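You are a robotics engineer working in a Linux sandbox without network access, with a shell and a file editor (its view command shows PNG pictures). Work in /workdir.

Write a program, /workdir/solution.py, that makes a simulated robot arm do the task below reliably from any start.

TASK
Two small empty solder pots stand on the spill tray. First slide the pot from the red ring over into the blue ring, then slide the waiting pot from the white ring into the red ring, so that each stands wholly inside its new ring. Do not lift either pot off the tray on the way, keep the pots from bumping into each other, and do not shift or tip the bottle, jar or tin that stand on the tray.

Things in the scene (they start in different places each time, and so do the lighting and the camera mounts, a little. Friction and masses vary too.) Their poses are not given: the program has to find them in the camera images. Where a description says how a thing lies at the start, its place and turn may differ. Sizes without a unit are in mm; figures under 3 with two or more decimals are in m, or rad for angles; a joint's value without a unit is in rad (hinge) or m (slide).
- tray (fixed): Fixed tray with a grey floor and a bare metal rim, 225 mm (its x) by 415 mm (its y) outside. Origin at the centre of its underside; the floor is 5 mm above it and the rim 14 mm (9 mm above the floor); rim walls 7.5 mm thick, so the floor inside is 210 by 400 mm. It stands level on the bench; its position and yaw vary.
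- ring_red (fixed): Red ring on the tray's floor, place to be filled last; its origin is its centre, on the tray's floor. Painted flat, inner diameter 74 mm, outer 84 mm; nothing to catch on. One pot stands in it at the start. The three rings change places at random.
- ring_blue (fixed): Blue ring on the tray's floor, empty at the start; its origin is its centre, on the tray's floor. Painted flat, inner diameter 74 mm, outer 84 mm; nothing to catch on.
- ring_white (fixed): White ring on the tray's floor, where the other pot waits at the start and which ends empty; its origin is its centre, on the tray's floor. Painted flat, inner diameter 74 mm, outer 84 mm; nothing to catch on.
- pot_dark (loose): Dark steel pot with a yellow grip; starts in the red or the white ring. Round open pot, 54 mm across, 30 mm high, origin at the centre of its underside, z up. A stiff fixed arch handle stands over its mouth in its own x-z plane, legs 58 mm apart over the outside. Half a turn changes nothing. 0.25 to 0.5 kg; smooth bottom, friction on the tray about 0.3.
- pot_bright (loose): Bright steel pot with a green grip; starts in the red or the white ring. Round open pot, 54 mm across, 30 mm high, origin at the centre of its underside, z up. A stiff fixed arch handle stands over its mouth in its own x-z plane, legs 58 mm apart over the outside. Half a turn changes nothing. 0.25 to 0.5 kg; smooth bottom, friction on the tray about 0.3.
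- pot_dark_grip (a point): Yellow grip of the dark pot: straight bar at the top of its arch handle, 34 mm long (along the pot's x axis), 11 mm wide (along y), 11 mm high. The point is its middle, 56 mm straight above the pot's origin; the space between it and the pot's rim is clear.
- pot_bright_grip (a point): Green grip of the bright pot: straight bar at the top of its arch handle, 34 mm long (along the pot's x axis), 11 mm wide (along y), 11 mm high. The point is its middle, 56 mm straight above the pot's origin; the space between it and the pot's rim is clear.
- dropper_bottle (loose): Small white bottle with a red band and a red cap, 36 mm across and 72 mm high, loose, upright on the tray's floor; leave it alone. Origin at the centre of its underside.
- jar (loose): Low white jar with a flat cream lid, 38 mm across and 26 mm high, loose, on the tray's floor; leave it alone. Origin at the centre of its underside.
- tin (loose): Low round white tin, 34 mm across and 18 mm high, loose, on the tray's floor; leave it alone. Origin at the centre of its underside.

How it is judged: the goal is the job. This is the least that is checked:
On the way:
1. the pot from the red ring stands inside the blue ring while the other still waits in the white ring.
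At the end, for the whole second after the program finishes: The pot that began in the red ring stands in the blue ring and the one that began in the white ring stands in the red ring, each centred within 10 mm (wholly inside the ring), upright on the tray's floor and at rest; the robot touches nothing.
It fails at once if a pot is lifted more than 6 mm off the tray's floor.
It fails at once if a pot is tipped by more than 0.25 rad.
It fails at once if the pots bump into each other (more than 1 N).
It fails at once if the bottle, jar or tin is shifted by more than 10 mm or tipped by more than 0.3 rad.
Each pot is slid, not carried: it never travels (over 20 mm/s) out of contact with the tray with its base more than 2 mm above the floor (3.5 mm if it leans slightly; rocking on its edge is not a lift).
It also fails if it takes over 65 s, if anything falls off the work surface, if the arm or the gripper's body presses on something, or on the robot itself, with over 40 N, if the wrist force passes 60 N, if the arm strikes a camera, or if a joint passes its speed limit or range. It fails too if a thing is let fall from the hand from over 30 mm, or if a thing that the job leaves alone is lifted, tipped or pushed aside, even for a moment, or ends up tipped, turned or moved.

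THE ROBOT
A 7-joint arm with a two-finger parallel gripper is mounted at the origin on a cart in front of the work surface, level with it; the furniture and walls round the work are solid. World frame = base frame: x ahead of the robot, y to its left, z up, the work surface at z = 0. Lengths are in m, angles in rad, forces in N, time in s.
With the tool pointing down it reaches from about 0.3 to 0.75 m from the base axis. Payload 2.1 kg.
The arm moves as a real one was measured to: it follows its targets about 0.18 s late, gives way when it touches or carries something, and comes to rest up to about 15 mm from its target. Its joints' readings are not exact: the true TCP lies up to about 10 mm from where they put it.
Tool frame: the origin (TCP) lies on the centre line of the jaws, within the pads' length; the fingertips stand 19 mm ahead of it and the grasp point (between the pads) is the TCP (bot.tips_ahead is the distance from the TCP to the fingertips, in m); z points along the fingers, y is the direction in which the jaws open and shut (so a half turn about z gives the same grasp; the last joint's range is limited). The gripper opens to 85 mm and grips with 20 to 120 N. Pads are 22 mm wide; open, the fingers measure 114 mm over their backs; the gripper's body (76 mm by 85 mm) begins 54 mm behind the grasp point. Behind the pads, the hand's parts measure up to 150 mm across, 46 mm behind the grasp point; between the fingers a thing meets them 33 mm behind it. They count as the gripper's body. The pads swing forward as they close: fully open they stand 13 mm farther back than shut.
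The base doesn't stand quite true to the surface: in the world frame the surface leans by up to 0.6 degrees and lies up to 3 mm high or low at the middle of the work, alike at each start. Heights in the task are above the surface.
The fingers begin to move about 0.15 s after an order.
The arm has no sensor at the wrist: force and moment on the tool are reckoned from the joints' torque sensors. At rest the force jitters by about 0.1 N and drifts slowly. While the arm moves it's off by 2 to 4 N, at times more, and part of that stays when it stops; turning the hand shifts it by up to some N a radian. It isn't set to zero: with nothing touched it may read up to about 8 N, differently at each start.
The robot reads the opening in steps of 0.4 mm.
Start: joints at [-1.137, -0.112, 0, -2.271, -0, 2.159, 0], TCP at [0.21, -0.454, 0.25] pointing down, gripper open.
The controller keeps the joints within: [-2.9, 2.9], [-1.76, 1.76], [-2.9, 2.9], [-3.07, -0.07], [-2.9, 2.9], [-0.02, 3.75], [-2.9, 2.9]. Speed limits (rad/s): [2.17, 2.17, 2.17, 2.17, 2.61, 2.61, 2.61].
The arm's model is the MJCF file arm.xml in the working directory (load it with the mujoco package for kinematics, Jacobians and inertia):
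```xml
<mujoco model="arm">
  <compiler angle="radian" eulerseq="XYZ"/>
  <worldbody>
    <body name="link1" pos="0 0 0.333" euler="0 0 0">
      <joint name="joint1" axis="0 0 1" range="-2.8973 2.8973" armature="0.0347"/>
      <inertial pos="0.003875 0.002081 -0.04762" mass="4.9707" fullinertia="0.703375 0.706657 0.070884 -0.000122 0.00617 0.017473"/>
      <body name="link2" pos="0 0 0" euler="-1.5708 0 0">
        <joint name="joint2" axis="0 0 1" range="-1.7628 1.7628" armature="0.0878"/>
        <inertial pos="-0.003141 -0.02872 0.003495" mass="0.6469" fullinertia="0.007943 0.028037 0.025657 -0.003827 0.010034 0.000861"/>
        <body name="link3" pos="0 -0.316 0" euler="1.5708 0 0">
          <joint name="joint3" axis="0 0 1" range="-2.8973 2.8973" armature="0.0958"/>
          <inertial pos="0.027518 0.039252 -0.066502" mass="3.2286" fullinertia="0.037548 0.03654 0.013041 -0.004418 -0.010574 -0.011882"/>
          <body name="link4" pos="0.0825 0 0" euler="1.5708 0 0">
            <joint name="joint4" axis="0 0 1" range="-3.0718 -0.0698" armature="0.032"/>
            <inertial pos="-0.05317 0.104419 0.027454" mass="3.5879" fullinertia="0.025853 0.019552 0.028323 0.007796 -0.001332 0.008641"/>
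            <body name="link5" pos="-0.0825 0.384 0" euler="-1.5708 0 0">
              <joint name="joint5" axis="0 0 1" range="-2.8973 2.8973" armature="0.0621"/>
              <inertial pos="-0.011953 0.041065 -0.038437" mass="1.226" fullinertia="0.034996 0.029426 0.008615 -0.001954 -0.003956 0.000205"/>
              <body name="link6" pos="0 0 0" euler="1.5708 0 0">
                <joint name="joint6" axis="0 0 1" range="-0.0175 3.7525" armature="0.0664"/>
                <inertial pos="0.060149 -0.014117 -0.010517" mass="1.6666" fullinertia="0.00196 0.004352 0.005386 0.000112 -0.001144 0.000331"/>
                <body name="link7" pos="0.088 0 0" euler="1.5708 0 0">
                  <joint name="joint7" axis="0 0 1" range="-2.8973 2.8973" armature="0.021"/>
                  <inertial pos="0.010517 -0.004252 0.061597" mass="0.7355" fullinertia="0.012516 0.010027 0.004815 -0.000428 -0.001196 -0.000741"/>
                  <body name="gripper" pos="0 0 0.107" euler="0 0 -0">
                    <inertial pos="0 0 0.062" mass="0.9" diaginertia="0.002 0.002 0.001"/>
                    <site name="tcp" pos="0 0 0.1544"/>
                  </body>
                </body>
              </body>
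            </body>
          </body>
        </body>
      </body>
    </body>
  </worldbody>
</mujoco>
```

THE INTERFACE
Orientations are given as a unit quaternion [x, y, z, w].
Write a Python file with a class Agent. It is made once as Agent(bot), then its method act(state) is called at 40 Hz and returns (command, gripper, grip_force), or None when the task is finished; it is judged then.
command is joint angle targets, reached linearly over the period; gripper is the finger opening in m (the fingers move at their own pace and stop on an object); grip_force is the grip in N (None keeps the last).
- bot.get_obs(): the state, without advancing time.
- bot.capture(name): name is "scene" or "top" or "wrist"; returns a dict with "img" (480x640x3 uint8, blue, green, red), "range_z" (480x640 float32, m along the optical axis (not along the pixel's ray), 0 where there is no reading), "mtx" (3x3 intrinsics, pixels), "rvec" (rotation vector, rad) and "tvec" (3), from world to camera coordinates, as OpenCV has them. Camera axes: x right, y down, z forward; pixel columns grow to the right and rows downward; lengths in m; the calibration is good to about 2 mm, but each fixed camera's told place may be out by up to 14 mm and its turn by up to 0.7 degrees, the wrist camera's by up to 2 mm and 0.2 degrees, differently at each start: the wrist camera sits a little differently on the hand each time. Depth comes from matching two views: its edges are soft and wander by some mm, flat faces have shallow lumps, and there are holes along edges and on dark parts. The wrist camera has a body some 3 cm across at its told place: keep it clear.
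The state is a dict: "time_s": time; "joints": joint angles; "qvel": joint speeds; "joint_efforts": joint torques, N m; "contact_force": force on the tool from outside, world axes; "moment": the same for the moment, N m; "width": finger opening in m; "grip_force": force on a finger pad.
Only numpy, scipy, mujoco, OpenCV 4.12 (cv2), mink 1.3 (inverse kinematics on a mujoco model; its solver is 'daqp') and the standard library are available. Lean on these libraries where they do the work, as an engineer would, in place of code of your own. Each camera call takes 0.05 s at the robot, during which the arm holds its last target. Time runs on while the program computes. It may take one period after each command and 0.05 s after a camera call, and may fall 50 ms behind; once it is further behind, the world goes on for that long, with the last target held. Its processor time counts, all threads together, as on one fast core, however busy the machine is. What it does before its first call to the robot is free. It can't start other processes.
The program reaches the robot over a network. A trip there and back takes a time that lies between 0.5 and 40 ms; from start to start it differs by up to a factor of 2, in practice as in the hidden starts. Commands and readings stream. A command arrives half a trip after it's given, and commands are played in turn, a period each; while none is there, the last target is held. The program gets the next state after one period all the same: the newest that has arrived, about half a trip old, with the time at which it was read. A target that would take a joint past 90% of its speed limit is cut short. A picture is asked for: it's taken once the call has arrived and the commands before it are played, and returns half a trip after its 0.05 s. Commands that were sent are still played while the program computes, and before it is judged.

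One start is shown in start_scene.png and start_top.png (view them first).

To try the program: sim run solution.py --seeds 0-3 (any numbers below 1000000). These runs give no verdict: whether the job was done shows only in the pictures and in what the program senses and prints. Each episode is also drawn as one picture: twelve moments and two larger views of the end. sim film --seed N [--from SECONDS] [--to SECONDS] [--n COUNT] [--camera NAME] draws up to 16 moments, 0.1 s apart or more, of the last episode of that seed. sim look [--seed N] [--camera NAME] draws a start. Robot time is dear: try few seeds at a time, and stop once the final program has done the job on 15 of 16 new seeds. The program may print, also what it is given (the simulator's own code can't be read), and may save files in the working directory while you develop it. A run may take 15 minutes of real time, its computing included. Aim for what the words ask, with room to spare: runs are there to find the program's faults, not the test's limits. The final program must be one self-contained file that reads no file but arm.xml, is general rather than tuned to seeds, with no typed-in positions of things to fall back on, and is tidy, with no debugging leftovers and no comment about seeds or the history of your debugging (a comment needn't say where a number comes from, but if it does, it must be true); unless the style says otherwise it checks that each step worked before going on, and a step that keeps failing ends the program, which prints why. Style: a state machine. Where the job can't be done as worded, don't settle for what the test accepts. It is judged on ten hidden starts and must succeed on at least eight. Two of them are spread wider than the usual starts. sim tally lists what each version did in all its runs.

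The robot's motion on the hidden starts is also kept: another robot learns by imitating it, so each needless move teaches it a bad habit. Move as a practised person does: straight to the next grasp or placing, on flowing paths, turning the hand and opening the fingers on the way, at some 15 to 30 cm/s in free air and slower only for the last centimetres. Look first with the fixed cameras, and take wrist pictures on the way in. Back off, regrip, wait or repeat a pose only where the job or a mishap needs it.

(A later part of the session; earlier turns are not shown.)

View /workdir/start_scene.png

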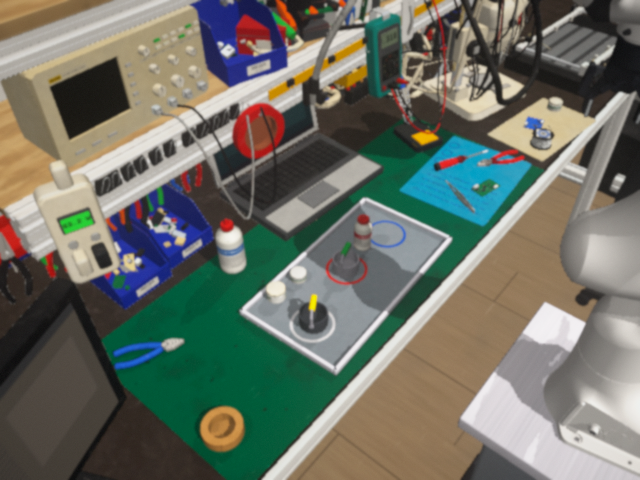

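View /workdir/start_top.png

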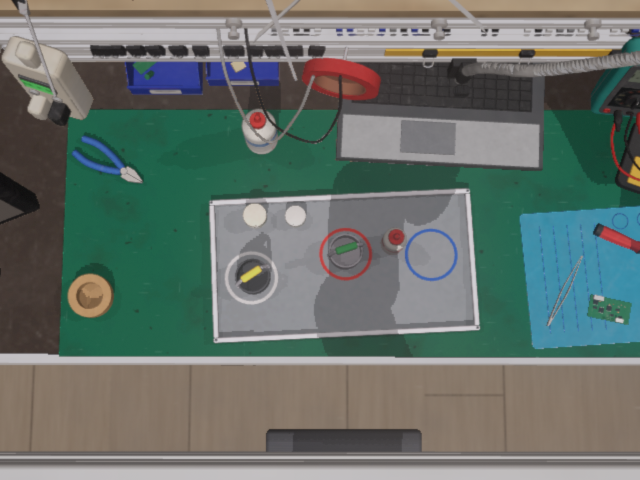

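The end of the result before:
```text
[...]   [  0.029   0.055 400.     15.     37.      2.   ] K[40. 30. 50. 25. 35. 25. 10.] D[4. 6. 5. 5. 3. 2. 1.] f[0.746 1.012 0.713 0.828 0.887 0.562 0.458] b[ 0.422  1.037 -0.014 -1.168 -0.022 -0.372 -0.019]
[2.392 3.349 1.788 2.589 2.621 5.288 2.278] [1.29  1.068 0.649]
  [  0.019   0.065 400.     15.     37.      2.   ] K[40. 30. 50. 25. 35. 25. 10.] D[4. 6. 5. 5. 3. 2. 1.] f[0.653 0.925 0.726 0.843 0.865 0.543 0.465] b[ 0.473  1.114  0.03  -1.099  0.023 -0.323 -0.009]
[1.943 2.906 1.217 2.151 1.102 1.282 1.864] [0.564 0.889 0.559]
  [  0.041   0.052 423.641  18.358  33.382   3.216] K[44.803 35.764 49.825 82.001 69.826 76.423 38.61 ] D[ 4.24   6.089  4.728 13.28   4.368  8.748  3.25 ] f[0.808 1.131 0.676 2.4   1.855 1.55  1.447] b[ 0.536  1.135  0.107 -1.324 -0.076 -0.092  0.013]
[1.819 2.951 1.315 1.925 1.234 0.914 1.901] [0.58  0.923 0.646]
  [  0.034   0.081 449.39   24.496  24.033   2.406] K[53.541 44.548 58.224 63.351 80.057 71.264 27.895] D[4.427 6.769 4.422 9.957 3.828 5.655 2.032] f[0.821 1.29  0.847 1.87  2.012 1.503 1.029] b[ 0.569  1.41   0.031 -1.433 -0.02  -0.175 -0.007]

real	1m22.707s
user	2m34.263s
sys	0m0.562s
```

```bash
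cd /workdir; cat > solution.py <<'E'
"""Slide two solder pots into their new rings on the spill tray.

The overhead camera maps the tray; wrist pictures taken on the way tie that map
to the arm.  Each pot is held by its grip, pressed lightly on to the floor and
slid along a smooth path that keeps clear of the rim and of the other things.

States: SURVEY, then for each pot REACH, GRASP, SLIDE, RELEASE and RISE.
Units are m, rad, N and s.  A hand pose is (x, y, z, yaw), fingers down.
"""
from collections import deque
from dataclasses import dataclass
from itertools import product

import cv2
import mink
import mujoco
import numpy as np
from scipy import ndimage, optimize, sparse
from scipy.interpolate import BPoly, CubicSpline
from scipy.sparse.csgraph import dijkstra
from scipy.spatial import cKDTree
from scipy.spatial.transform import Rotation

cv2.setNumThreads(1)

PERIOD = 0.025

# The tray and the things on it; heights are above its floor.
FLOOR_Z = 0.005
FLOOR_HALF = np.array([0.105, 0.200])
RIM_WIDTH, RIM_HEIGHT = 0.0075, 0.009
RING_RADIUS, RING_WIDTH = 0.0395, 0.005
POT_RADIUS, HANDLE_RADIUS, POT_WEIGHT, POT_FRICTION = 0.027, 0.029, 3.7, 0.3
GRIP_HEIGHT, GRIP_LENGTH, GRIP_WIDTH = 0.056, 0.034, 0.011
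BOTTLE_RADIUS, CAP_HEIGHT = 0.018, 0.066
LIDS = {"jar": (0.019, 0.026), "tin": (0.017, 0.018)}   # radius, height
WORK_AREA = np.array([[0.25, -0.45], [0.80, 0.55]])     # searched for the rings

# Handling; heights are those of the TCP above the tray's floor.
MOVES = (("red", "blue"), ("white", "red"))
HOLD_HEIGHT = 0.060
CLEAR_HEIGHT = 0.095        # the fingertips are above everything on the tray
LOOK_HEIGHT = 0.120
ARC_HEIGHT = 0.180
HAND_RADIUS = 0.080
OPENING, GRIP_FORCE, PRESS_FORCE = 0.030, 40.0, 7.0
FREE_SPEED, SLIDE_SPEED, TURN_SPEED = 0.28, 0.13, 1.4
MIN_CLEARANCE = 0.003
PLACE_TOLERANCE = 0.006
BLOCKED_FORCE = 20.0
MAX_TRIES = 3


class StepFailed(Exception):
    """A step did not work and cannot be put right."""


def rot2(angle):
    c, s = np.cos(angle), np.sin(angle)
    return np.array([[c, -s], [s, c]])


def unit(angle):
    return np.stack([np.cos(angle), np.sin(angle)], -1)


def length(vectors):
    return np.linalg.norm(vectors, axis=-1)


def wrap_half_turn(angle):
    return (angle + np.pi / 2) % np.pi - np.pi / 2


def smoothstep(u):
    u = np.clip(u, 0, 1)
    return u * u * (3 - 2 * u)


# ---------------------------------------------------------------- pictures

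class Picture:
    """One capture with its geometry."""

    def __init__(self, shot):
        self.img, self.depth = shot["img"], shot["range_z"]
        self.mtx = np.asarray(shot["mtx"], float)
        self.rot = cv2.Rodrigues(np.asarray(shot["rvec"], float))[0]
        self.eye = -self.rot.T @ np.ravel(shot["tvec"])

    def project(self, points):
        h = (points - self.eye) @ (self.mtx @ self.rot).T
        return h[..., :2] / h[..., 2:]

    def sample(self, points):
        """Colours at a 2-D array of points, and which of the points are in view."""
        pixels = self.project(points).astype(np.float32)
        seen = ((pixels > 1) & (pixels < np.subtract(self.depth.shape[::-1], 2))).all(-1)
        return cv2.remap(self.img, pixels, None, cv2.INTER_LINEAR), seen

    def cloud(self, step):
        v, u = np.multiply(np.nonzero(self.depth[::step, ::step]), step)
        rays = np.stack([u, v, np.ones_like(u)], -1) @ np.linalg.inv(self.mtx).T
        return (rays * self.depth[v, u, None]) @ self.rot + self.eye

    def plan_view(self, low, high, z, cell, depth=False):
        """The level plane at height z as seen from straight above, indexed [x, y]."""
        rows, cols = np.rint((high - low) / cell).astype(int)
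        to_world = np.array([[0, cell, low[0]], [cell, 0, low[1]], [0, 0, z]])
        to_world[:, 2] -= self.eye
        source, mode = (self.depth, cv2.INTER_NEAREST) if depth else (self.img, cv2.INTER_LINEAR)
        return cv2.warpPerspective(source, self.mtx @ self.rot @ to_world, (cols, rows),
                                   flags=mode | cv2.WARP_INVERSE_MAP)


def tint(img, colour):
    """How strongly each pixel shows a colour, on a log scale so that light matters little."""
    b, g, r = cv2.split(img.astype(np.float32) + 8)
    if colour == "white":
        return np.log(np.minimum(np.minimum(b, g), r))
    if colour == "red":
        return np.log(r / np.maximum(g, b))
    if colour == "blue":
        return np.log(b / r)
    if colour == "green":
        return np.log(g / np.maximum(r, b))
    return np.log(np.minimum(r, g) / b)


def band_kernel(cell, inside, outside):
    """Filter giving the mean over the radial bands `inside` less that over `outside`."""
    n = int(max(band[1] for band in inside + outside) / cell) + 2
    radius = np.hypot(*np.mgrid[-n:n + 1, -n:n + 1]) * cell

    def mean(bands):
        k = sum(np.clip(np.minimum(radius - a, b - radius) / cell + 0.5, 0, 1) for a, b in bands)
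        return k / k.sum()
    return (mean(inside) - mean(outside)).astype(np.float32)


def peak(score):
    """Sub-cell place and value of a score map's maximum."""
    i, j = np.unravel_index(np.argmax(score[1:-1, 1:-1]), np.subtract(score.shape, 2))
    s = score[i:i + 3, j:j + 3]
    shift = [(c - a) / (2 * max(2 * b - a - c, 1e-9)) for a, b, c in (s[:, 1], s[1])]
    return np.array([i, j]) + 1 + np.clip(shift, -0.5, 0.5), s[1, 1]


def ring_score(plan, colour, cell):
    """How well a ring of this colour fits at each cell of a plan view, from 0 to 1."""
    a, b = RING_RADIUS - RING_WIDTH / 2, RING_RADIUS + RING_WIDTH / 2
    window = np.ones((int(0.009 / cell) | 1,) * 2)
    ridge = cv2.morphologyEx(tint(plan, colour), cv2.MORPH_TOPHAT, window)
    ridge = np.minimum(ridge / (0.15 if colour == "white" else 0.6), 1)
    kernel = band_kernel(cell, [(a, b)], [(a - 0.005, a - 0.001), (b + 0.001, b + 0.005)])
    return cv2.filter2D(ridge, -1, kernel)


@dataclass
class Pot:
    colour: str
    xy: np.ndarray
    yaw: float


def find_pot(picture, colour, near, floor_z, reach):
    """The pot with a grip of this colour within `reach` of a place, or None."""
    cell, z = 0.0005, floor_z + GRIP_HEIGHT
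    low, high = near - reach - GRIP_LENGTH, near + reach + GRIP_LENGTH
    plan = picture.plan_view(low, high, z, cell)
    if colour == "yellow":
        mask = (tint(plan, colour) > 0.4) & (tint(plan, "red") < 0.35)
    else:
        mask = tint(plan, colour) > 0.2
    # The bench mat is green too, but lies well behind the grip.
    grip_depth = picture.rot[2] @ (np.r_[near, z] - picture.eye)
    mask &= picture.plan_view(low, high, z, cell, depth=True) < grip_depth + 0.045
    mask = cv2.morphologyEx(mask.astype(np.uint8), cv2.MORPH_CLOSE, np.ones((3, 3)))
    mask = cv2.morphologyEx(mask, cv2.MORPH_OPEN, cv2.getStructuringElement(cv2.MORPH_ELLIPSE, (13, 13)))
    count, labels = cv2.connectedComponents(mask)
    for label in range(1, count):
        points = low + np.argwhere(labels == label) * cell
        spread, axes = np.linalg.eigh(np.cov(points.T))
        width, span = np.sqrt(12 * np.maximum(spread, 0)) / [GRIP_WIDTH, GRIP_LENGTH]
        if 0.65 < width < 1.5 and 0.8 < span < 1.25 and length(points.mean(0) - near) < reach:
            return Pot(colour, points.mean(0), np.arctan2(axes[1, 1], axes[0, 1]))
    return None


# ---------------------------------------------------------------- the map

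class TrayMap:
    """The tray and all that is on it, in the overhead camera's coordinates."""

    def __init__(self, picture):
        cloud = picture.cloud(3)
        red, blue = (self._find_ring(picture, c, *WORK_AREA, FLOOR_Z, 0.002) for c in ("red", "blue"))
        along = cloud[length(cloud[:, :2] - (red + blue) / 2) < 0.09, 2]
        self._find_rim(picture, red, blue, np.percentile(along, 40))
        self.floor_z = np.percentile(cloud[self.rim_distance(cloud[:, :2]) > 0.01, 2], 42)
        self._find_rim(picture, red, blue, self.floor_z, self.yaw)
        extent = abs(rot2(self.yaw)) @ FLOOR_HALF + 0.01
        self.box = self.centre - extent, self.centre + extent
        self.rings = {colour: self._find_ring(picture, colour, *self.box, self.floor_z, 0.001)
                      for colour in ("red", "blue", "white")}
        self.pots = {ring: self._find_pot(picture, ring) for ring, _ in MOVES}
        self.things = []    # centre and radius of the bottle, the jar and the tin
        self._find_bottle(picture)
        for name in LIDS:
            self._find_lid(picture, name)
        rim = self.rim_distance(cloud[:, :2])
        high = (cloud[:, 2] > self.floor_z + 0.11) & (cloud[:, 2] < 0.55)
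        self.overhang = cloud[high & (rim > -0.12) & (rim < 0), :2]

    def rim_distance(self, xy):
        """Distance to the rim's inner face; negative beyond it."""
        return (FLOOR_HALF - abs((xy - self.centre) @ rot2(self.yaw))).min(-1)

    @staticmethod
    def _find_ring(picture, colour, low, high, z, cell):
        place, score = peak(ring_score(picture.plan_view(low, high, z, cell), colour, cell))
        if score < 0.2:
            raise StepFailed(f"the {colour} ring is not in the overhead picture")
        return low + place * cell

    def _find_rim(self, picture, red, blue, floor_z, yaw=None):
        """Fit two pairs of bright lines, at the rim's spacings, round the rings."""
        cell, middle = 0.0015, (red + blue) / 2
        low = middle - [0.24, 0.38]
        shade = tint(picture.plan_view(low, 2 * middle - low, floor_z + RIM_HEIGHT, cell), "white")
        ridge = cv2.morphologyEx(shade, cv2.MORPH_TOPHAT, np.ones((9, 9)))
        ridge = np.minimum(ridge, 0.15) * (shade > np.log(80))
        cells = np.argwhere(ridge > 0.04)
        points, weights = low + cells * cell - middle, ridge[tuple(cells.T)]
        half = FLOOR_HALF + RIM_WIDTH / 2
        ruler = np.arange(-0.5, 0.5, 0.001)

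        def fit(angle):
            local, rings = points @ rot2(angle), (np.array([red, blue]) - middle) @ rot2(angle)
            total, centre = 0, []
            for axis in (0, 1):
                bins = np.rint((local[:, axis] - ruler[0]) / 0.001).astype(int)
                lines = ndimage.gaussian_filter1d(np.bincount(bins, weights, len(ruler)), 2.5)
                slack = FLOOR_HALF[axis] - RING_RADIUS + 0.005
                tried = np.arange(rings[:, axis].max() - slack, rings[:, axis].min() + slack, 0.0005)
                if not len(tried):
                    return 0, middle
                pair = np.sqrt(np.interp(tried - half[axis], ruler, lines)
                               * np.interp(tried + half[axis], ruler, lines))
                total += pair.max()
                centre.append(tried[pair.argmax()])
            return total, middle + rot2(angle) @ centre

        spans = (0.6, 61) if yaw is None else (0.02, 21)
        if yaw is None:
            yaw = wrap_half_turn(np.arctan2(*(red - blue)[::-1]) - np.pi / 2)
        self.yaw = max(yaw + np.linspace(-spans[0], *spans), key=lambda angle: fit(angle)[0])
        score, self.centre = fit(self.yaw)
        if score < 12:
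            raise StepFailed("the tray's rim is not in the overhead picture")

    def _find_pot(self, picture, ring):
        for colour in ("yellow", "green"):
            pot = find_pot(picture, colour, self.rings[ring], self.floor_z, 0.025)
            if pot:
                return pot
        raise StepFailed(f"no pot is seen in the {ring} ring")

    def _best_free_place(self, score, cell):
        """The peak of a score map over the tray, away from all that is already known."""
        xy = self.box[0] + np.moveaxis(np.indices(score.shape), 0, -1) * cell
        free = self.rim_distance(xy) > 0.010
        for centre, radius in self.things + [(ring, RING_RADIUS) for ring in self.rings.values()]:
            free &= length(xy - centre) > radius + 0.010
        place, value = peak(np.where(free, score, -1))
        return self.box[0] + place * cell, value

    def _find_bottle(self, picture):
        cell = 0.0015
        red = tint(picture.plan_view(*self.box, self.floor_z + CAP_HEIGHT, cell), "red")
        centre, score = self._best_free_place(cv2.GaussianBlur(red, (0, 0), 0.006 / cell), cell)
        if score < 0.4:
            raise StepFailed("the bottle is not in the overhead picture")
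        self.things.append((centre, BOTTLE_RADIUS))

    def _find_lid(self, picture, name):
        """A pale disc of the lid's size that is brighter than its surround on all sides."""
        cell, (radius, height) = 0.0015, LIDS[name]
        shade = tint(picture.plan_view(*self.box, self.floor_z + height, cell), "white")
        edges = []
        for angle in np.arange(12) * np.pi / 6:
            inner, outer = (
                cv2.warpAffine(shade, np.c_[np.eye(2), -r / cell * unit(angle)], shade.shape[::-1],
                               borderMode=cv2.BORDER_REPLICATE)
                for r in (radius - 0.0025, radius + 0.0025))
            edges.append(np.clip(inner - outer, -0.1, 0.15))
        score = cv2.GaussianBlur(np.sort(edges, 0)[:9].mean(0), (0, 0), 1)
        centre, value = self._best_free_place(score, cell)
        if value < 0.03:
            raise StepFailed(f"the {name} is not in the overhead picture")
        # The two look much alike from above, so both get the larger one's berth.
        self.things.append((centre, LIDS["jar"][0]))


class TrayFrame:
    """Where the map lies in the arm's coordinates, as measured by the wrist camera."""

    def __init__(self, tray):
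        self.tray = tray
        self.shift, self.turn = np.zeros(2), 0.0
        self.plane = np.array([FLOOR_Z, 0.0, 0.0])      # height at the centre, and slope
        self.measured = False

    def to_arm(self, xy):
        return (xy - self.tray.centre) @ rot2(self.turn).T + self.tray.centre + self.shift

    def to_map(self, xy):
        return (xy - self.tray.centre - self.shift) @ rot2(self.turn) + self.tray.centre

    def floor(self, xy):
        return self.plane[0] + (xy - self.tray.centre) @ self.plane[1:]

    def update(self, picture):
        """Match the map to a wrist picture; tells whether enough of it was seen."""
        before = self.shift, self.turn, self.plane
        cloud = picture.cloud(8)
        self._fit_floor(cloud)
        if not self.measured:
            self._find_roughly(picture)
            self._fit_floor(cloud)
        if all(self._fit_lines(picture, reach) for reach in (0.006, 0.003)):
            self.measured = True
            return True
        self.shift, self.turn, self.plane = before
        return False

    def _fit_floor(self, cloud):
        cloud = cloud[self.tray.rim_distance(self.to_map(cloud[:, :2])) > 0.012]
        cloud = cloud[abs(cloud[:, 2] - self.floor(cloud[:, :2])) < 0.02]
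        if len(cloud) < 100:
            return
        terms = np.c_[np.ones(len(cloud)), cloud[:, :2] - self.tray.centre]
        plane = self.plane + [np.median(cloud[:, 2] - terms @ self.plane), 0, 0]
        for band in (0.004, 0.003, 0.002):
            error = cloud[:, 2] - terms @ plane
            near = abs(error) < band
            normal = terms[near].T @ terms[near] + np.diag([1e-6, 0.2, 0.2])
            plane = plane + np.linalg.solve(normal, terms[near].T @ error[near])
        self.plane = plane

    def _find_roughly(self, picture):
        """Let the three rings vote on the shift."""
        cell, reach, search = 0.002, 0.1, 25
        votes = 0
        for colour, ring in self.tray.rings.items():
            xy = self.to_arm(ring)
            votes += ring_score(picture.plan_view(xy - reach, xy + reach, self.floor(xy), cell), colour, cell)
        window = slice(round(reach / cell) - search, round(reach / cell) + search + 1)
        self.shift = self.shift + (peak(votes[window, window])[0] - search) * cell

    def _landmarks(self, eye):
        """Points on the rings and on the rim's outline: kind, places, normals, heights."""
        tray, spokes = self.tray, unit(np.arange(48) * np.pi / 24)
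        for colour, ring in tray.rings.items():
            yield colour, self.to_arm(ring) + RING_RADIUS * spokes, spokes, 0.0
        half = FLOOR_HALF + RIM_WIDTH
        for side in range(4):
            normal, tangent = unit(tray.yaw + self.turn + np.array([side, side + 1]) * np.pi / 2)
            middle = self.to_arm(tray.centre) + half[side % 2] * normal
            steps = np.arange(0.02 - half[1 - side % 2], half[1 - side % 2] - 0.02, 0.012)
            height = -FLOOR_Z if (eye[:2] - middle) @ normal > 0 else RIM_HEIGHT
            yield "rim", middle + steps[:, None] * tangent, np.tile(normal, (len(steps), 1)), height

    def _fit_lines(self, picture, reach):
        """Look across each landmark for its line and fit the shift and turn to the offsets."""
        step, band = 0.0005, 10
        across = np.arange(-round(reach / step) - band, round(reach / step) + band + 1) * step
        places, normals, offsets, on_rings = [], [], [], []
        for kind, xy, normal, height in self._landmarks(picture.eye):
            lines = xy[:, None] + across[:, None] * normal[:, None]
            colours, seen = picture.sample(np.dstack([lines, self.floor(lines) + height]))
            shade = cv2.blur(tint(colours, "green" if kind == "rim" else kind), (7, 1))
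            if kind == "rim":
                score = shade[:, band + 3:3 - band] - shade[:, band - 3:-band - 3]
                seen &= colours.max(-1) > 45
            else:
                score = shade[:, band:-band] - np.maximum(shade[:, :-2 * band], shade[:, 2 * band:])
            best = score.max(1)
            good = seen.all(1) & (best > (0.08 if kind == "white" else 0.2))
            good &= np.maximum(score[:, 0], score[:, -1]) < 0.9 * best
            weight = np.maximum(score[good] - 0.7 * best[good, None], 0)
            offsets += list(weight @ across[band:-band] / weight.sum(1))
            places += list(xy[good])
            normals += list(normal[good])
            on_rings += [kind != "rim"] * good.sum()
        if len(offsets) < 15:
            return False
        places, normals, offsets, on_rings = map(np.array, (places, normals, offsets, on_rings))
        pivot = picture.eye[:2]
        levers = (places - pivot) @ rot2(np.pi / 2).T
        terms = np.c_[normals, (levers * normals).sum(1)]
        trust = np.where(on_rings, 1.0, 0.3) / (1 + (length(levers) / 0.2) ** 2)
        fit = np.zeros(3)
        for scale in (0.006, 0.003, 0.0015, 0.001):
            weight = trust / (1 + ((offsets - terms @ fit) / scale) ** 2) ** 2
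            fit = np.linalg.solve(terms.T * weight @ terms + np.diag([0.3, 0.3, 0.01]),
                                  terms.T * weight @ offsets)
        agree = abs(offsets - terms @ fit) < 0.0015
        if agree.sum() < 15 or not self.measured and (agree & on_rings).sum() < 20:
            return False
        lever = rot2(np.pi / 2) @ (self.to_arm(self.tray.centre) - pivot)
        self.shift, self.turn = self.shift + fit[:2] + fit[2] * lever, self.turn + fit[2]
        return True


# ---------------------------------------------------------------- paths

def arc_length(points):
    return np.r_[0, np.cumsum(length(np.diff(points, axis=0)))]


def resample(points, count):
    s = arc_length(points)
    return CubicSpline(s, points, bc_type="natural")(np.linspace(0, s[-1], count))


class SlidePlanner:
    """Paths for one pot over the floor, with the other pot standing at `other`."""

    def __init__(self, tray, other):
        self.tray = tray
        self.discs = tray.things + [(other, HANDLE_RADIUS)]
        self.overhang = cKDTree(tray.overhang) if len(tray.overhang) else None

    def gaps(self, xy):
        """The gap that a pot at each place leaves to each wall and each thing."""
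        local = (xy - self.tray.centre) @ rot2(self.tray.yaw)
        gaps = [*(FLOOR_HALF - abs(local) - POT_RADIUS).T]
        return np.array(gaps + [length(xy - c) - r - HANDLE_RADIUS for c, r in self.discs])

    def _risk(self, xy):
        gaps = self.gaps(xy)
        gaps[:2] += 0.002       # brushing the rim matters less than brushing a loose thing
        if self.overhang:
            gaps = np.vstack([gaps, np.maximum(self.overhang.query(xy)[0] - HAND_RADIUS + 0.015, 0.008)])
        return (np.exp(np.minimum((0.019 - gaps) / 0.005, 12))).sum(0)

    def plan(self, start, goal):
        path = self._smooth(self._search(start, goal)) if length(goal - start) > 0.03 else [start, goal]
        path = resample(np.array(path), 200)
        gaps = self.gaps(path).min(0)
        if gaps.min() < min(MIN_CLEARANCE, gaps[0] - 0.001):
            raise StepFailed("there is no lane wide enough for the pot")
        return path

    def _search(self, start, goal):
        cell = 0.004
        axes = [np.arange(POT_RADIUS - h, h - POT_RADIUS, cell) for h in FLOOR_HALF]
        grid = np.stack(np.meshgrid(*axes, indexing="ij"), -1)
        xy = self.tray.centre + grid.reshape(-1, 2) @ rot2(self.tray.yaw).T
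        cost = 1 + self._risk(xy)
        tree = cKDTree(xy)
        a, b = tree.query_pairs(2.3 * cell, output_type="ndarray").T
        graph = sparse.csr_matrix((length(xy[a] - xy[b]) * (cost[a] + cost[b]), (a, b)), (len(xy),) * 2)
        first, last = tree.query([start, goal])[1]
        previous = dijkstra(graph, False, last, return_predecessors=True)[1]
        nodes = [first]
        while nodes[-1] != last:
            nodes.append(previous[nodes[-1]])
        return np.vstack([start, xy[nodes[1:-1]], goal])

    def _smooth(self, path):
        """Trade length and bending against closeness to things, with the ends fixed."""
        count = max(int(arc_length(path)[-1] / 0.008), 5)
        path = resample(path, count)
        ds = arc_length(path)[-1] / (count - 1)
        stretch, bend = (np.diff(np.eye(count), n, axis=0) for n in (1, 2))
        stiffness = stretch.T @ stretch / ds + 0.002 * bend.T @ bend / ds ** 3
        probes = np.array([[0, 0], [1e-6, 0], [0, 1e-6]])[:, None]

        def energy(inner):
            path[1:-1] = inner.reshape(-1, 2) / 1000
            risk = self._risk((path + probes).reshape(-1, 2)).reshape(3, -1) * ds
            slope = stiffness @ path + (risk[1:] - risk[0]).T / 1e-6
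            return 500 * np.sum(path * (stiffness @ path)) + 1000 * risk[0].sum(), slope[1:-1].ravel()

        best = optimize.minimize(energy, 1000 * path[1:-1].ravel(), jac=True, method="L-BFGS-B",
                                 options={"maxiter": 80})
        path[1:-1] = best.x.reshape(-1, 2) / 1000
        return path


def timed(path, speed, acceleration):
    """Points of a path, one for each period, within a speed limit given for each point."""
    s = arc_length(path[:, :3])
    ds = np.maximum(np.diff(s), 1e-9)
    bending = length(np.diff(np.diff(path[:, :3], axis=0) / ds[:, None], axis=0)) / ds[1:]
    v = np.broadcast_to(speed, s.shape).copy()
    v[1:-1] = np.minimum(v[1:-1], np.sqrt(acceleration / (bending + 1e-9)))
    if path.shape[1] == 4:
        v[1:] = np.minimum(v[1:], TURN_SPEED * ds / (abs(np.diff(path[:, 3])) + 1e-12))
    v[[0, -1]] = 0
    v = np.sqrt((v ** 2 + 2 * acceleration * abs(s[:, None] - s)).min(1))
    t = np.r_[0, np.cumsum(2 * ds / np.maximum(v[1:] + v[:-1], 1e-4))]
    travel = ndimage.gaussian_filter1d(np.interp(np.arange(-0.075, t[-1] + 0.1, PERIOD), t, s), 2.0,
                                       mode="nearest")
    travel = (travel - travel[0]) * s[-1] / max(travel[-1] - travel[0], 1e-9)
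    return np.stack([np.interp(travel, s, column) for column in path.T], -1)


def free_move(start, goal, floor_z):
    """Timed poses: straight up if the hand is low, over in an arc, and straight down."""
    def above(pose, height):
        return np.r_[pose[:2], floor_z + height, pose[3]]

    def piece(*controls):
        return BPoly(np.array(controls)[:, None], [0, 1])(np.linspace(0, 1, 80)[1:])

    apex = min(ARC_HEIGHT, LOOK_HEIGHT + 0.01 + length(goal[:2] - start[:2]) / 3)
    pieces, top = [start], start
    if start[2] < floor_z + CLEAR_HEIGHT - 0.002:
        top = above(start, CLEAR_HEIGHT)
        pieces.append(piece(start, top))
    if top[2] > floor_z + ARC_HEIGHT:
        lead, apex = np.r_[(start[:2] + goal[:2]) / 2, start[2] - 0.02, start[3]], apex + 0.03
    else:
        lead = above(start, apex)
    entry = above(goal, LOOK_HEIGHT)
    path = np.vstack(pieces + [piece(top, lead, above(goal, apex), entry), piece(entry, goal)])
    height = path[:, 2] - floor_z
    landing = np.interp(height, [HOLD_HEIGHT + 0.01, LOOK_HEIGHT, LOOK_HEIGHT + 0.04], [0.07, 0.12, FREE_SPEED])
    return timed(path, np.where(length(path[:, :2] - goal[:2]) < 0.04, landing, FREE_SPEED), 0.7)


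class Motion:
    """Plays timed points; it can be eased to a halt and set going again."""

    def __init__(self, points):
        self.points, self.index, self.rate = points, 0.0, 1.0

    @property
    def done(self):
        return self.index >= len(self.points) - 1

    def advance(self, go=True):
        self.rate = np.clip(self.rate + (PERIOD / 0.25 if go else -PERIOD / 0.15), 0, 1)
        self.index = min(self.index + self.rate, len(self.points) - 1)
        i = min(int(self.index), len(self.points) - 2)
        return self.points[i] + (self.index - i) * (self.points[i + 1] - self.points[i])


class Easer:
    """Follows a value that may jump, without jumps in place or speed."""

    def __init__(self, size, time=0.09):
        self.stages, self.gain = np.zeros((2, size)), 1 - np.exp(-PERIOD / time)

    def follow(self, value):
        self.stages[0] += self.gain * (value - self.stages[0])
        self.stages[1] += self.gain * (self.stages[0] - self.stages[1])
        return self.stages[1].copy()


# ---------------------------------------------------------------- the arm

class Arm:
    """Turns a stream of hand poses into joint targets that the soft arm follows closely.

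    The arm acts as springs and dampers, at the tool and in the joints, with dry
    friction.  The targets lead the poses by what that model asks for, and feedback
    on the hand's pose takes up the rest.
    """

    TOOL_SPRING = np.repeat([400.0, 15.0], 3)
    TOOL_DAMPER = np.repeat([37.0, 2.0], 3)
    JOINT_SPRING = np.array([40.0, 30, 50, 25, 35, 25, 10])
    JOINT_DAMPER = np.array([4.0, 6, 5, 5, 3, 2, 1])
    FRICTION = np.array([0.7, 0.95, 0.7, 0.83, 0.87, 0.55, 0.46])
    TORQUE_BIAS = np.array([0.45, 1.05, 0.0, -1.1, 0.0, -0.35, 0.0])
    DELAY = 0.11
    GAIN, INTEGRAL_GAIN = 0.6, 2.5
    TRIM_LIMIT = np.repeat([0.012, 0.06], 3)

    def __init__(self):
        self.model = mujoco.MjModel.from_xml_path("arm.xml")
        self.planned, self.actual = mink.Configuration(self.model), mink.Configuration(self.model)
        self.hand_task = mink.FrameTask("tcp", "site", position_cost=1.0, orientation_cost=1.0)
        self.elbow_task = mink.PostureTask(self.model, cost=[0, 0, 0.3, 0, 0, 0, 0])
        self.elbow_task.set_target(np.zeros(7))
        self.limits = [mink.ConfigurationLimit(self.model, min_distance_from_limits=0.05)]
        self.speed, self.acceleration = np.zeros(7), np.zeros(7)
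        self.trim, self.error, self.bias_share = np.zeros(6), np.zeros(6), 0.0
        self.history = deque(maxlen=20)
        self.pose = self.tcp = self.rotation = self.time = None

    def sense(self, state):
        self.time = state["time_s"]
        self.actual.update(np.asarray(state["joints"]))
        hand = self.actual.get_transform_frame_to_world("tcp", "site")
        self.tcp, self.rotation = hand.translation(), hand.rotation().as_matrix()
        if self.pose is None:
            self.pose = np.r_[self.tcp, np.arctan2(self.rotation[1, 0], self.rotation[0, 0])]
            self.planned.update(self.actual.q)
            self._solve(self.pose)

    @staticmethod
    def _fingers_down(yaw):
        return Rotation.from_euler("xz", [np.pi, yaw]).as_matrix()

    def _solve(self, pose):
        turn = mink.SO3.from_matrix(self._fingers_down(pose[3]))
        self.hand_task.set_target(mink.SE3.from_rotation_and_translation(turn, pose[:3]))
        for _ in range(2):
            step = mink.solve_ik(self.planned, [self.hand_task, self.elbow_task], 1.0, "daqp",
                                 damping=1e-6, limits=self.limits)
            self.planned.integrate_inplace(step, 1.0)
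        return self.planned.q

    def _feedback(self, pose, resting):
        """A correction of the hand's pose; its height is left free while a pot carries it."""
        self.history.append((self.time + self.DELAY, *pose))
        times, *columns = np.array(self.history).T
        due = [np.interp(self.time, times, column) for column in columns]
        twist = Rotation.from_matrix(self._fingers_down(due[3]) @ self.rotation.T).as_rotvec()
        self.error = np.r_[due[:3] - self.tcp, twist]
        error = np.clip(self.error, -self.TRIM_LIMIT, self.TRIM_LIMIT)
        if resting:
            error[2] = 0
            self.trim[2] *= 0.9
        self.trim = np.clip(self.trim + self.INTEGRAL_GAIN * PERIOD * error, -self.TRIM_LIMIT, self.TRIM_LIMIT)
        return self.trim + self.GAIN * error

    def targets(self, pose, force=(0, 0, 0)):
        """Joint targets that take the hand to `pose` while it exerts `force`."""
        self.pose, before = pose, self.planned.q
        joints = self._solve(pose)
        speed = (joints - before) / PERIOD
        self.acceleration += 0.5 * ((speed - self.speed) / PERIOD - self.acceleration)
        self.speed = speed
        self.bias_share = min(self.bias_share + PERIOD / 0.3, 1)

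        data, jacobian, inertial = self.planned.data, np.zeros((6, 7)), np.zeros(7)
        mujoco.mj_forward(self.model, data)
        mujoco.mj_jacSite(self.model, data, jacobian[:3], jacobian[3:], self.model.site("tcp").id)
        mujoco.mj_mulM(self.model, data, inertial, self.acceleration)
        spring = np.diag(self.JOINT_SPRING) + jacobian.T * self.TOOL_SPRING @ jacobian
        damper = np.diag(self.JOINT_DAMPER) + jacobian.T * self.TOOL_DAMPER @ jacobian
        torque = (inertial + damper @ speed + self.FRICTION * np.tanh(speed / 0.02)
                  - self.bias_share * self.TORQUE_BIAS + jacobian[:3].T @ force)
        correction = np.linalg.pinv(jacobian) @ self._feedback(pose, force[2] < 0)
        return joints + np.linalg.solve(spring, torque) + correction


# ---------------------------------------------------------------- the job

class Agent:
    """The state machine.  A state is a generator that yields one command each
    period and returns the next state."""

    def __init__(self, bot):
        self.bot, self.arm = bot, Arm()
        self.state = self.tray = self.frame = None
        self.lanes, self.yaws = [], []      # for each move: the pot's path, the hand's yaw
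        self.move, self.tries = 0, 0
        self.motion = None                  # the free move under way, if any
        self.hold = np.zeros(2)             # the held pot's centre, from the TCP
        self.force_zero = np.zeros(3)
        self.opening = OPENING
        self.machine = self._run()

    def act(self, state):
        self.state = state
        self.arm.sense(state)
        return next(self.machine, None)

    def _run(self):
        step = self.survey
        try:
            while step:
                step = yield from step()
            print("Done: both pots stand in their new rings.")
        except StepFailed as failure:
            print(f"Stopped in {step.__name__.upper()}: {failure}.")

    # -- helpers

    @property
    def pot(self):
        return self.tray.pots[MOVES[self.move][0]]

    @property
    def ring(self):
        return self.tray.rings[MOVES[self.move][1]]

    def _command(self, pose, force=(0, 0, 0)):
        return self.arm.targets(pose, force), self.opening, GRIP_FORCE

    def _height(self):
        return self.arm.tcp[2] - self.frame.floor(self.arm.tcp[:2])

    def _load(self):
        return np.asarray(self.state["contact_force"]) - self.force_zero

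    def _retry(self, why):
        self.tries += 1
        if self.tries >= MAX_TRIES:
            raise StepFailed(f"{why}, after {MAX_TRIES} tries")
        print(f"Trying again: {why}.")

    def _planner(self, move):
        other = self.tray.pots["white"].xy if move == 0 else self.tray.rings["blue"]
        return SlidePlanner(self.tray, other)

    def _grasp_pose(self, move):
        pot = self.tray.pots[MOVES[move][0]]
        xy = self.frame.to_arm(pot.xy)
        yaw = self.yaws[move] + wrap_half_turn(pot.yaw + self.frame.turn - self.yaws[move])
        return np.r_[xy, self.frame.floor(xy) + HOLD_HEIGHT, yaw]

    def _start_reach(self, move):
        goal = self._grasp_pose(move)
        self.motion = Motion(free_move(self.arm.pose, goal, goal[2] - HOLD_HEIGHT))

    def _halt(self):
        """Ease the free move to a stop and drop it."""
        offset = self.arm.pose - self.motion.advance(False)
        while self.motion.rate > 0:
            yield self._command(self.motion.advance(False) + offset)
        self.motion = None

    def _look(self, reach=None):
        """Take a wrist picture and match the map to it.  Given a `reach`, also
        measure the pot within that distance of its mapped place."""
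        picture = Picture(self.bot.capture("wrist"))
        matched = self.frame.update(picture)
        if not matched or reach is None:
            return matched
        near = self.frame.to_arm(self.pot.xy)
        seen = find_pot(picture, self.pot.colour, near, self.frame.floor(near), reach)
        if seen:
            self.pot.xy, self.pot.yaw = self.frame.to_map(seen.xy), seen.yaw - self.frame.turn
        return seen is not None

    def _choose_yaws(self):
        """The least turning that keeps the last joint in range and the camera off the shelves."""
        options = []
        for (ring, _), lane in zip(MOVES, self.lanes):
            bearings = np.arctan2(lane[:, 1], lane[:, 0])
            yaws = wrap_half_turn(self.tray.pots[ring].yaw) + np.array([-np.pi, 0, np.pi])
            options.append([y for y in yaws if abs(y) < 2.1 and abs(y - bearings).max() < 2.5])
        return min(product(*options), key=lambda y: abs(np.diff([self.arm.pose[3], *y])).sum())

    # -- states

    def survey(self):
        """Map the tray from above and plan both slides before anything moves."""
        while self.tray is None:
            try:
                self.tray = TrayMap(Picture(self.bot.capture("top")))
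            except StepFailed as failure:
                self._retry(failure)
        self.tries, self.frame = 0, TrayFrame(self.tray)
        self.lanes = [self._planner(move).plan(self.tray.pots[source].xy, self.tray.rings[target])
                      for move, (source, target) in enumerate(MOVES)]
        self.yaws = self._choose_yaws()
        yield self._command(self.arm.pose)
        return self.reach

    def reach(self):
        """Bring the open fingers down astride the grip, aiming by pictures on the way in."""
        if self.motion is None:
            self._start_reach(self.move)
        motion, easer = self.motion, Easer(4)
        first_look, looked, seen, waited = not self.frame.measured, False, False, 0
        while True:
            goal, height = self._grasp_pose(self.move), self._height()
            miss = length(self.arm.tcp[:2] - goal[:2])
            overhead = length(self.arm.pose[:2] - goal[:2]) < 0.03
            if first_look and miss < 0.07:
                first_look = False
                self._look()
            elif overhead and not looked and height < LOOK_HEIGHT + 0.012:
                looked, seen = True, self._look(reach=0.015)
            elif looked and not seen and motion.rate == 0:
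                self._retry("the grip is not seen below the hand")
                seen = self._look(reach=0.03)
            # The fingertips pass the grip only once they are in line with it.
            entering = overhead and CLEAR_HEIGHT - 0.012 < height < CLEAR_HEIGHT + 0.012
            go = (seen or not looked) and not (entering and miss > 0.006)
            waited += not go or motion.done
            if height > CLEAR_HEIGHT:
                self.force_zero += 0.2 * self._load()
            if self._load()[2] > 10 and height < CLEAR_HEIGHT:
                self._retry("the fingers came down on something")
                yield from self._halt()
                return self.reach
            if motion.done and miss < 0.003 and abs(height - HOLD_HEIGHT) < 0.004:
                self.motion = None
                return self.grasp
            if waited * PERIOD > 3:
                raise StepFailed("the hand does not settle over the grip")
            yield self._command(motion.advance(go) + easer.follow(goal - motion.points[-1]))

    def grasp(self):
        """Close on the grip and check that it is between the pads."""
        self.opening = 0.0
        for _ in range(int(1.2 / PERIOD)):
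            yield self._command(self.arm.pose)
            if self._holding():
                bar = unit(self.arm.pose[3])
                self.hold = bar * (bar @ (self.frame.to_arm(self.pot.xy) - self.arm.tcp[:2]))
                return self.slide
        self._retry("the fingers did not close on the grip")
        yield from self._open()
        return self.reach

    def _holding(self):
        return abs(self.state["width"] - GRIP_WIDTH) < 0.004 and self.state["grip_force"] > 10

    def slide(self):
        """Press the pot on to the floor and slide it along its lane into the ring."""
        frame, planner, lane = self.frame, self._planner(self.move), self.lanes[self.move]
        start = frame.to_map(self.arm.pose[:2] + self.hold)
        if length(start - lane[0]) > 0.008:
            lane = planner.plan(start, self.ring)
        lane = lane + (start - lane[0]) * (1 - smoothstep(arc_length(lane) / min(0.06, arc_length(lane)[-1])))[:, None]
        speed = np.interp(planner.gaps(lane).min(0), [0.005, 0.018], [0.06, SLIDE_SPEED])
        points = timed(lane, speed, 0.3)
        to_go = arc_length(points)[-1] - arc_length(points)
        looks = [d for d in (0.02, to_go[0] / 2) if d < to_go[0] and (d == 0.02 or d > 0.11)]
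        planned = frame.to_arm(points)
        easer, pose, settled = Easer(2, 0.12), self.arm.pose.copy(), 0
        for tick in range(len(points) + int(1.5 / PERIOD)):
            i = min(tick, len(points) - 1)
            if looks and to_go[i] < looks[-1]:
                looks.pop()
                self._look()
            self.pot.xy = frame.to_map(self.arm.tcp[:2] + self.hold)
            if not self._holding():
                self._retry("the grip slipped from the fingers")
                yield from self._open()
                return self.reach
            if length(self._load()[:2]) > BLOCKED_FORCE or length(self.arm.error[:2]) > 0.015:
                yield from self._open()
                raise StepFailed("the pot is blocked")
            settled = length(self.pot.xy - self.ring) < 0.002
            if tick >= len(points) - 1 and settled:
                break
            xy = planned[i] - self.hold + easer.follow(frame.to_arm(points[i]) - planned[i])
            velocity = (xy - pose[:2]) / PERIOD
            pose = np.r_[xy, pose[2] + 0.04 * (self.arm.tcp[2] - pose[2]), pose[3]]
            press = PRESS_FORCE * smoothstep((tick + 1) * PERIOD / 0.25)
            drag = POT_FRICTION * (press + POT_WEIGHT) * velocity / np.hypot(length(velocity), 0.01)
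            yield self._command(pose, np.r_[drag, -press])
        return self.release

    def release(self):
        """Ease off the pressure and open the fingers."""
        yield from self._open(PRESS_FORCE)
        return self.rise

    def _open(self, press=0.0):
        self.opening = OPENING
        for tick in range(int(1.2 / PERIOD)):
            yield self._command(self.arm.pose, (0, 0, -press * max(1 - (tick + 1) * PERIOD / 0.1, 0)))
            if self.state["width"] > GRIP_WIDTH + 0.008:
                return
        raise StepFailed("the fingers do not open")

    def rise(self):
        """Lift the hand off, bound for the next pot, and check the pot on the way up."""
        last = self.move + 1 == len(MOVES)
        if last:
            path = np.linspace(self.arm.pose, self.arm.pose + [0, 0, LOOK_HEIGHT + 0.01 - HOLD_HEIGHT, 0], 60)
            self.motion = Motion(timed(path, FREE_SPEED, 0.7))
        else:
            self._start_reach(self.move + 1)
        while not self.motion.done and (last or self._height() < CLEAR_HEIGHT - 0.005):
            yield self._command(self.motion.advance())
        while not self._look(reach=0.025):
            self._retry("the pot is not seen after letting go")
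            if self.motion:
                yield from self._halt()
        miss = length(self.pot.xy - self.ring)
        if miss > PLACE_TOLERANCE:
            self._retry(f"the pot stands {1000 * miss:.0f} mm off its ring's centre")
            if self.motion:
                yield from self._halt()
            return self.reach
        print(f"The {self.pot.colour}-gripped pot stands in the {MOVES[self.move][1]} ring, "
              f"{1000 * miss:.1f} mm off centre.")
        if last:
            return None
        self.move, self.tries = self.move + 1, 0
        return self.reach
E
cat > t1.py <<'E'
import pickle,glob,time,sys
from solution import *
np.set_printoptions(precision=4,suppress=True,linewidth=170)
tops=[pickle.load(open(f,'rb'))['top'] for f in sorted(glob.glob(sys.argv[1]))]
ims=[]
for d in tops:
    P=Picture(d);t=time.process_time()
    try: M=TrayMap(P)
    except StepFailed as e: print('FAIL',e);continue
    t=time.process_time()-t
    S=2;im=cv2.resize(P.img,None,fx=S,fy=S,interpolation=cv2.INTER_CUBIC)
    def poly(xy,z,c=(0,255,255),cl=True):
        u=(P.project(np.c_[xy,np.full(len(xy),M.floor_z+z)])+.5)*S-.5
        cv2.polylines(im,[np.rint(u*16).astype('i4')],cl,c,1,cv2.LINE_AA,4)
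    t2=time.process_time();g=[]
    for k,(a,b) in enumerate(MOVES):
        pl=SlidePlanner(M,M.pots['white'].xy if k==0 else M.rings['blue']);L=pl.plan(M.pots[a].xy,M.rings[b]);poly(L,0,[(255,0,0),(0,0,255)][k],False)
        G=pl.gaps(L);g+=[G[:2].min()*1e3,G[2:].min()*1e3]
    print(f'{t:.2f} {time.process_time()-t2:.2f}',M.centre,round(M.yaw,3),round(M.floor_z,4),len(M.overhang),np.round(g,1))
    a=unit(np.linspace(0,6.28,40))
    for c in M.rings.values(): poly(c+RING_RADIUS*a,0,(0,0,0))
    for (c,r),z in zip(M.things,(.045,.026,.018)): poly(c+r*a,z,(0,0,255))
    q=np.array([[1,1],[1,-1],[-1,-1],[-1,1]])
    poly(M.centre+(q*(FLOOR_HALF+.00375))@rot2(M.yaw).T,.009,(0,0,255))
    for p in M.pots.values(): poly(p.xy+(q*[.017,.0055])@rot2(p.yaw).T,.056,(255,0,255)); poly(p.xy+.027*a,.03)
    u=(P.project(np.r_[M.centre,0])*S).astype(int)
    ims.append(im[u[1]-180:u[1]+180,u[0]-295:u[0]+295])
while len(ims)%3: ims.append(ims[0]*0)
cv2.imwrite('pics/a.png',np.vstack([np.hstack(ims[i:i+3]) for i in range(0,len(ims),3)]))
E
cat > t5.py <<'E'
import pickle,glob,time
from solution import *
np.set_printoptions(precision=1,suppress=True,linewidth=170)
for f in sorted(glob.glob('data/e*')):
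    top,log,pics=pickle.load(open(f,'rb'));M=TrayMap(Picture(top));F=TrayFrame(M)
    print([(p.xy*1e3,round(p.yaw,2)) for p in M.pots.values()])
    for s,sh,_ in pics:
        P=Picture(sh);t=time.process_time();ok=F.update(P);o=[]
        for p in M.pots.values():
            n=F.to_arm(p.xy);r=find_pot(P,p.colour,n,F.floor(n),.015)
            o.append(r and ((F.to_map(r.xy)-p.xy)*1e3,round(float(wrap_half_turn(r.yaw-F.turn-p.yaw)),3)))
        print(ok,F.shift*1e3,round(F.turn*1e3,1),F.plane*1e3,o,round(time.process_time()-t,3))
E
export OMP_NUM_THREADS=1 OPENBLAS_NUM_THREADS=1; python t1.py 'data/g*'; python t5.py
```

View /workdir/pics/a.png

```text
0.27 0.07 [0.4641 0.0154] 0.019 0.0075 329 [ 7.6  8.  22.5 31.9]
0.29 0.08 [ 0.4976 -0.0031] -0.108 0.0094 1054 [12.2 20.3 14.9 26.3]
0.29 0.07 [0.4732 0.1611] 0.09 0.0008 1093 [24.3 32.5 17.6 19.2]
0.28 0.07 [0.4817 0.073 ] -0.089 0.0129 389 [15.3 31.1 21.  32.3]
0.27 0.08 [0.4853 0.0931] -0.054 0.0003 983 [17.4 32.6  6.   6. ]
0.37 0.12 [0.4645 0.0004] -0.019 0.0124 389 [32.3 31.8 11.3 12. ]
0.57 0.17 [0.4774 0.111 ] -0.093 -0.0112 1212 [18.3 15.9  8.5  8.8]
0.53 0.16 [0.5033 0.1267] -0.049 -0.0005 1370 [13.7 12.   6.3  6.8]
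0.54 0.16 [0.4797 0.1411] 0.054 0.0088 855 [13.5 13.5 18.  19.6]
0.55 0.18 [0.5021 0.0323] 0.05 0.0033 827 [15.7 13.5 11.9 23.7]
0.58 0.14 [0.4563 0.0982] -0.096 0.0027 707 [22.7 21.9 16.6 22.9]
0.59 0.16 [ 0.4661 -0.0268] -0.083 0.0019 582 [20.1 25.4 33.6 30. ]
[(array([478.8, 161.2]), np.float64(2.56)), (array([500.5,  11.3]), np.float64(2.93))]
True [ 16.5 -24.6] 3.4 [  8.6   8.6 -10.7] [None, (array([-0.3,  0.9]), 0.021)] 0.067
True [ 19.3 -19.8] 10.8 [11.3 13.3 -0.1] [(array([-0.7,  0.5]), -0.01), (array([-4.1,  0.5]), -0.15)] 0.029
True [ 20.2 -19.1] 8.7 [10.5 15.5  3.9] [(array([-0.7,  0.1]), -0.033), None] 0.027
True [ 19.3 -18.6] 9.7 [ 9.8 14.5  4.7] [(array([-0.6, -0.1]), -0.029), None] 0.024
True [ 19.3 -17.1] 10.7 [11.2 13.2  6.2] [None, None] 0.024
True [ 20.7 -15.7] 13.5 [ 9.9 14.8 10.3] [None, None] 0.022
True [ 19.8 -17.7] 9.5 [ 9.8 14.2  7.8] [None, None] 0.028
True [ 18.3 -22. ] 9.6 [ 8.5 15.2 -1.9] [(array([-1.5,  1. ]), -0.005), (array([-1.,  0.]), -0.017)] 0.027
[(array([520.1, 156.2]), np.float64(2.41)), (array([516.9,  -8.7]), np.float64(-2.7))]
True [ 2.8 -6.6] 16.5 [  9.6   7.1 -12.7] [None, (array([0.1, 1.9]), -0.016)] 0.036
True [ 6.1 -1.9] 16.5 [10.7 13.3 -2.2] [(array([-1.3,  0.3]), 0.009), (array([-1.3,  0.3]), -0.029)] 0.016
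True [ 6.6 -1.5] 16.2 [ 9.4 14.4  1.4] [(array([-1.1, -0.3]), -0.011), None] 0.014
True [ 5.8 -1.1] 16.6 [ 8.9 14.3  1.7] [(array([-1. , -0.3]), -0.019), None] 0.012
True [6.2 0.3] 18.3 [ 9.9 13.6  2.7] [None, None] 0.013
True [ 1.7 -6.5] 17.1 [  6.7  10.9 -12.5] [None, (array([-0.3,  1.9]), -0.015)] 0.016
True [ 2.5 -5.9] 16.2 [  7.4  12.5 -10.2] [None, (array([-0.3,  1.9]), -0.013)] 0.014
True [ 4.2 -3.7] 18.3 [ 8.6 16.7 -2.9] [None, (array([-0.8,  1. ]), -0.021)] 0.015
```

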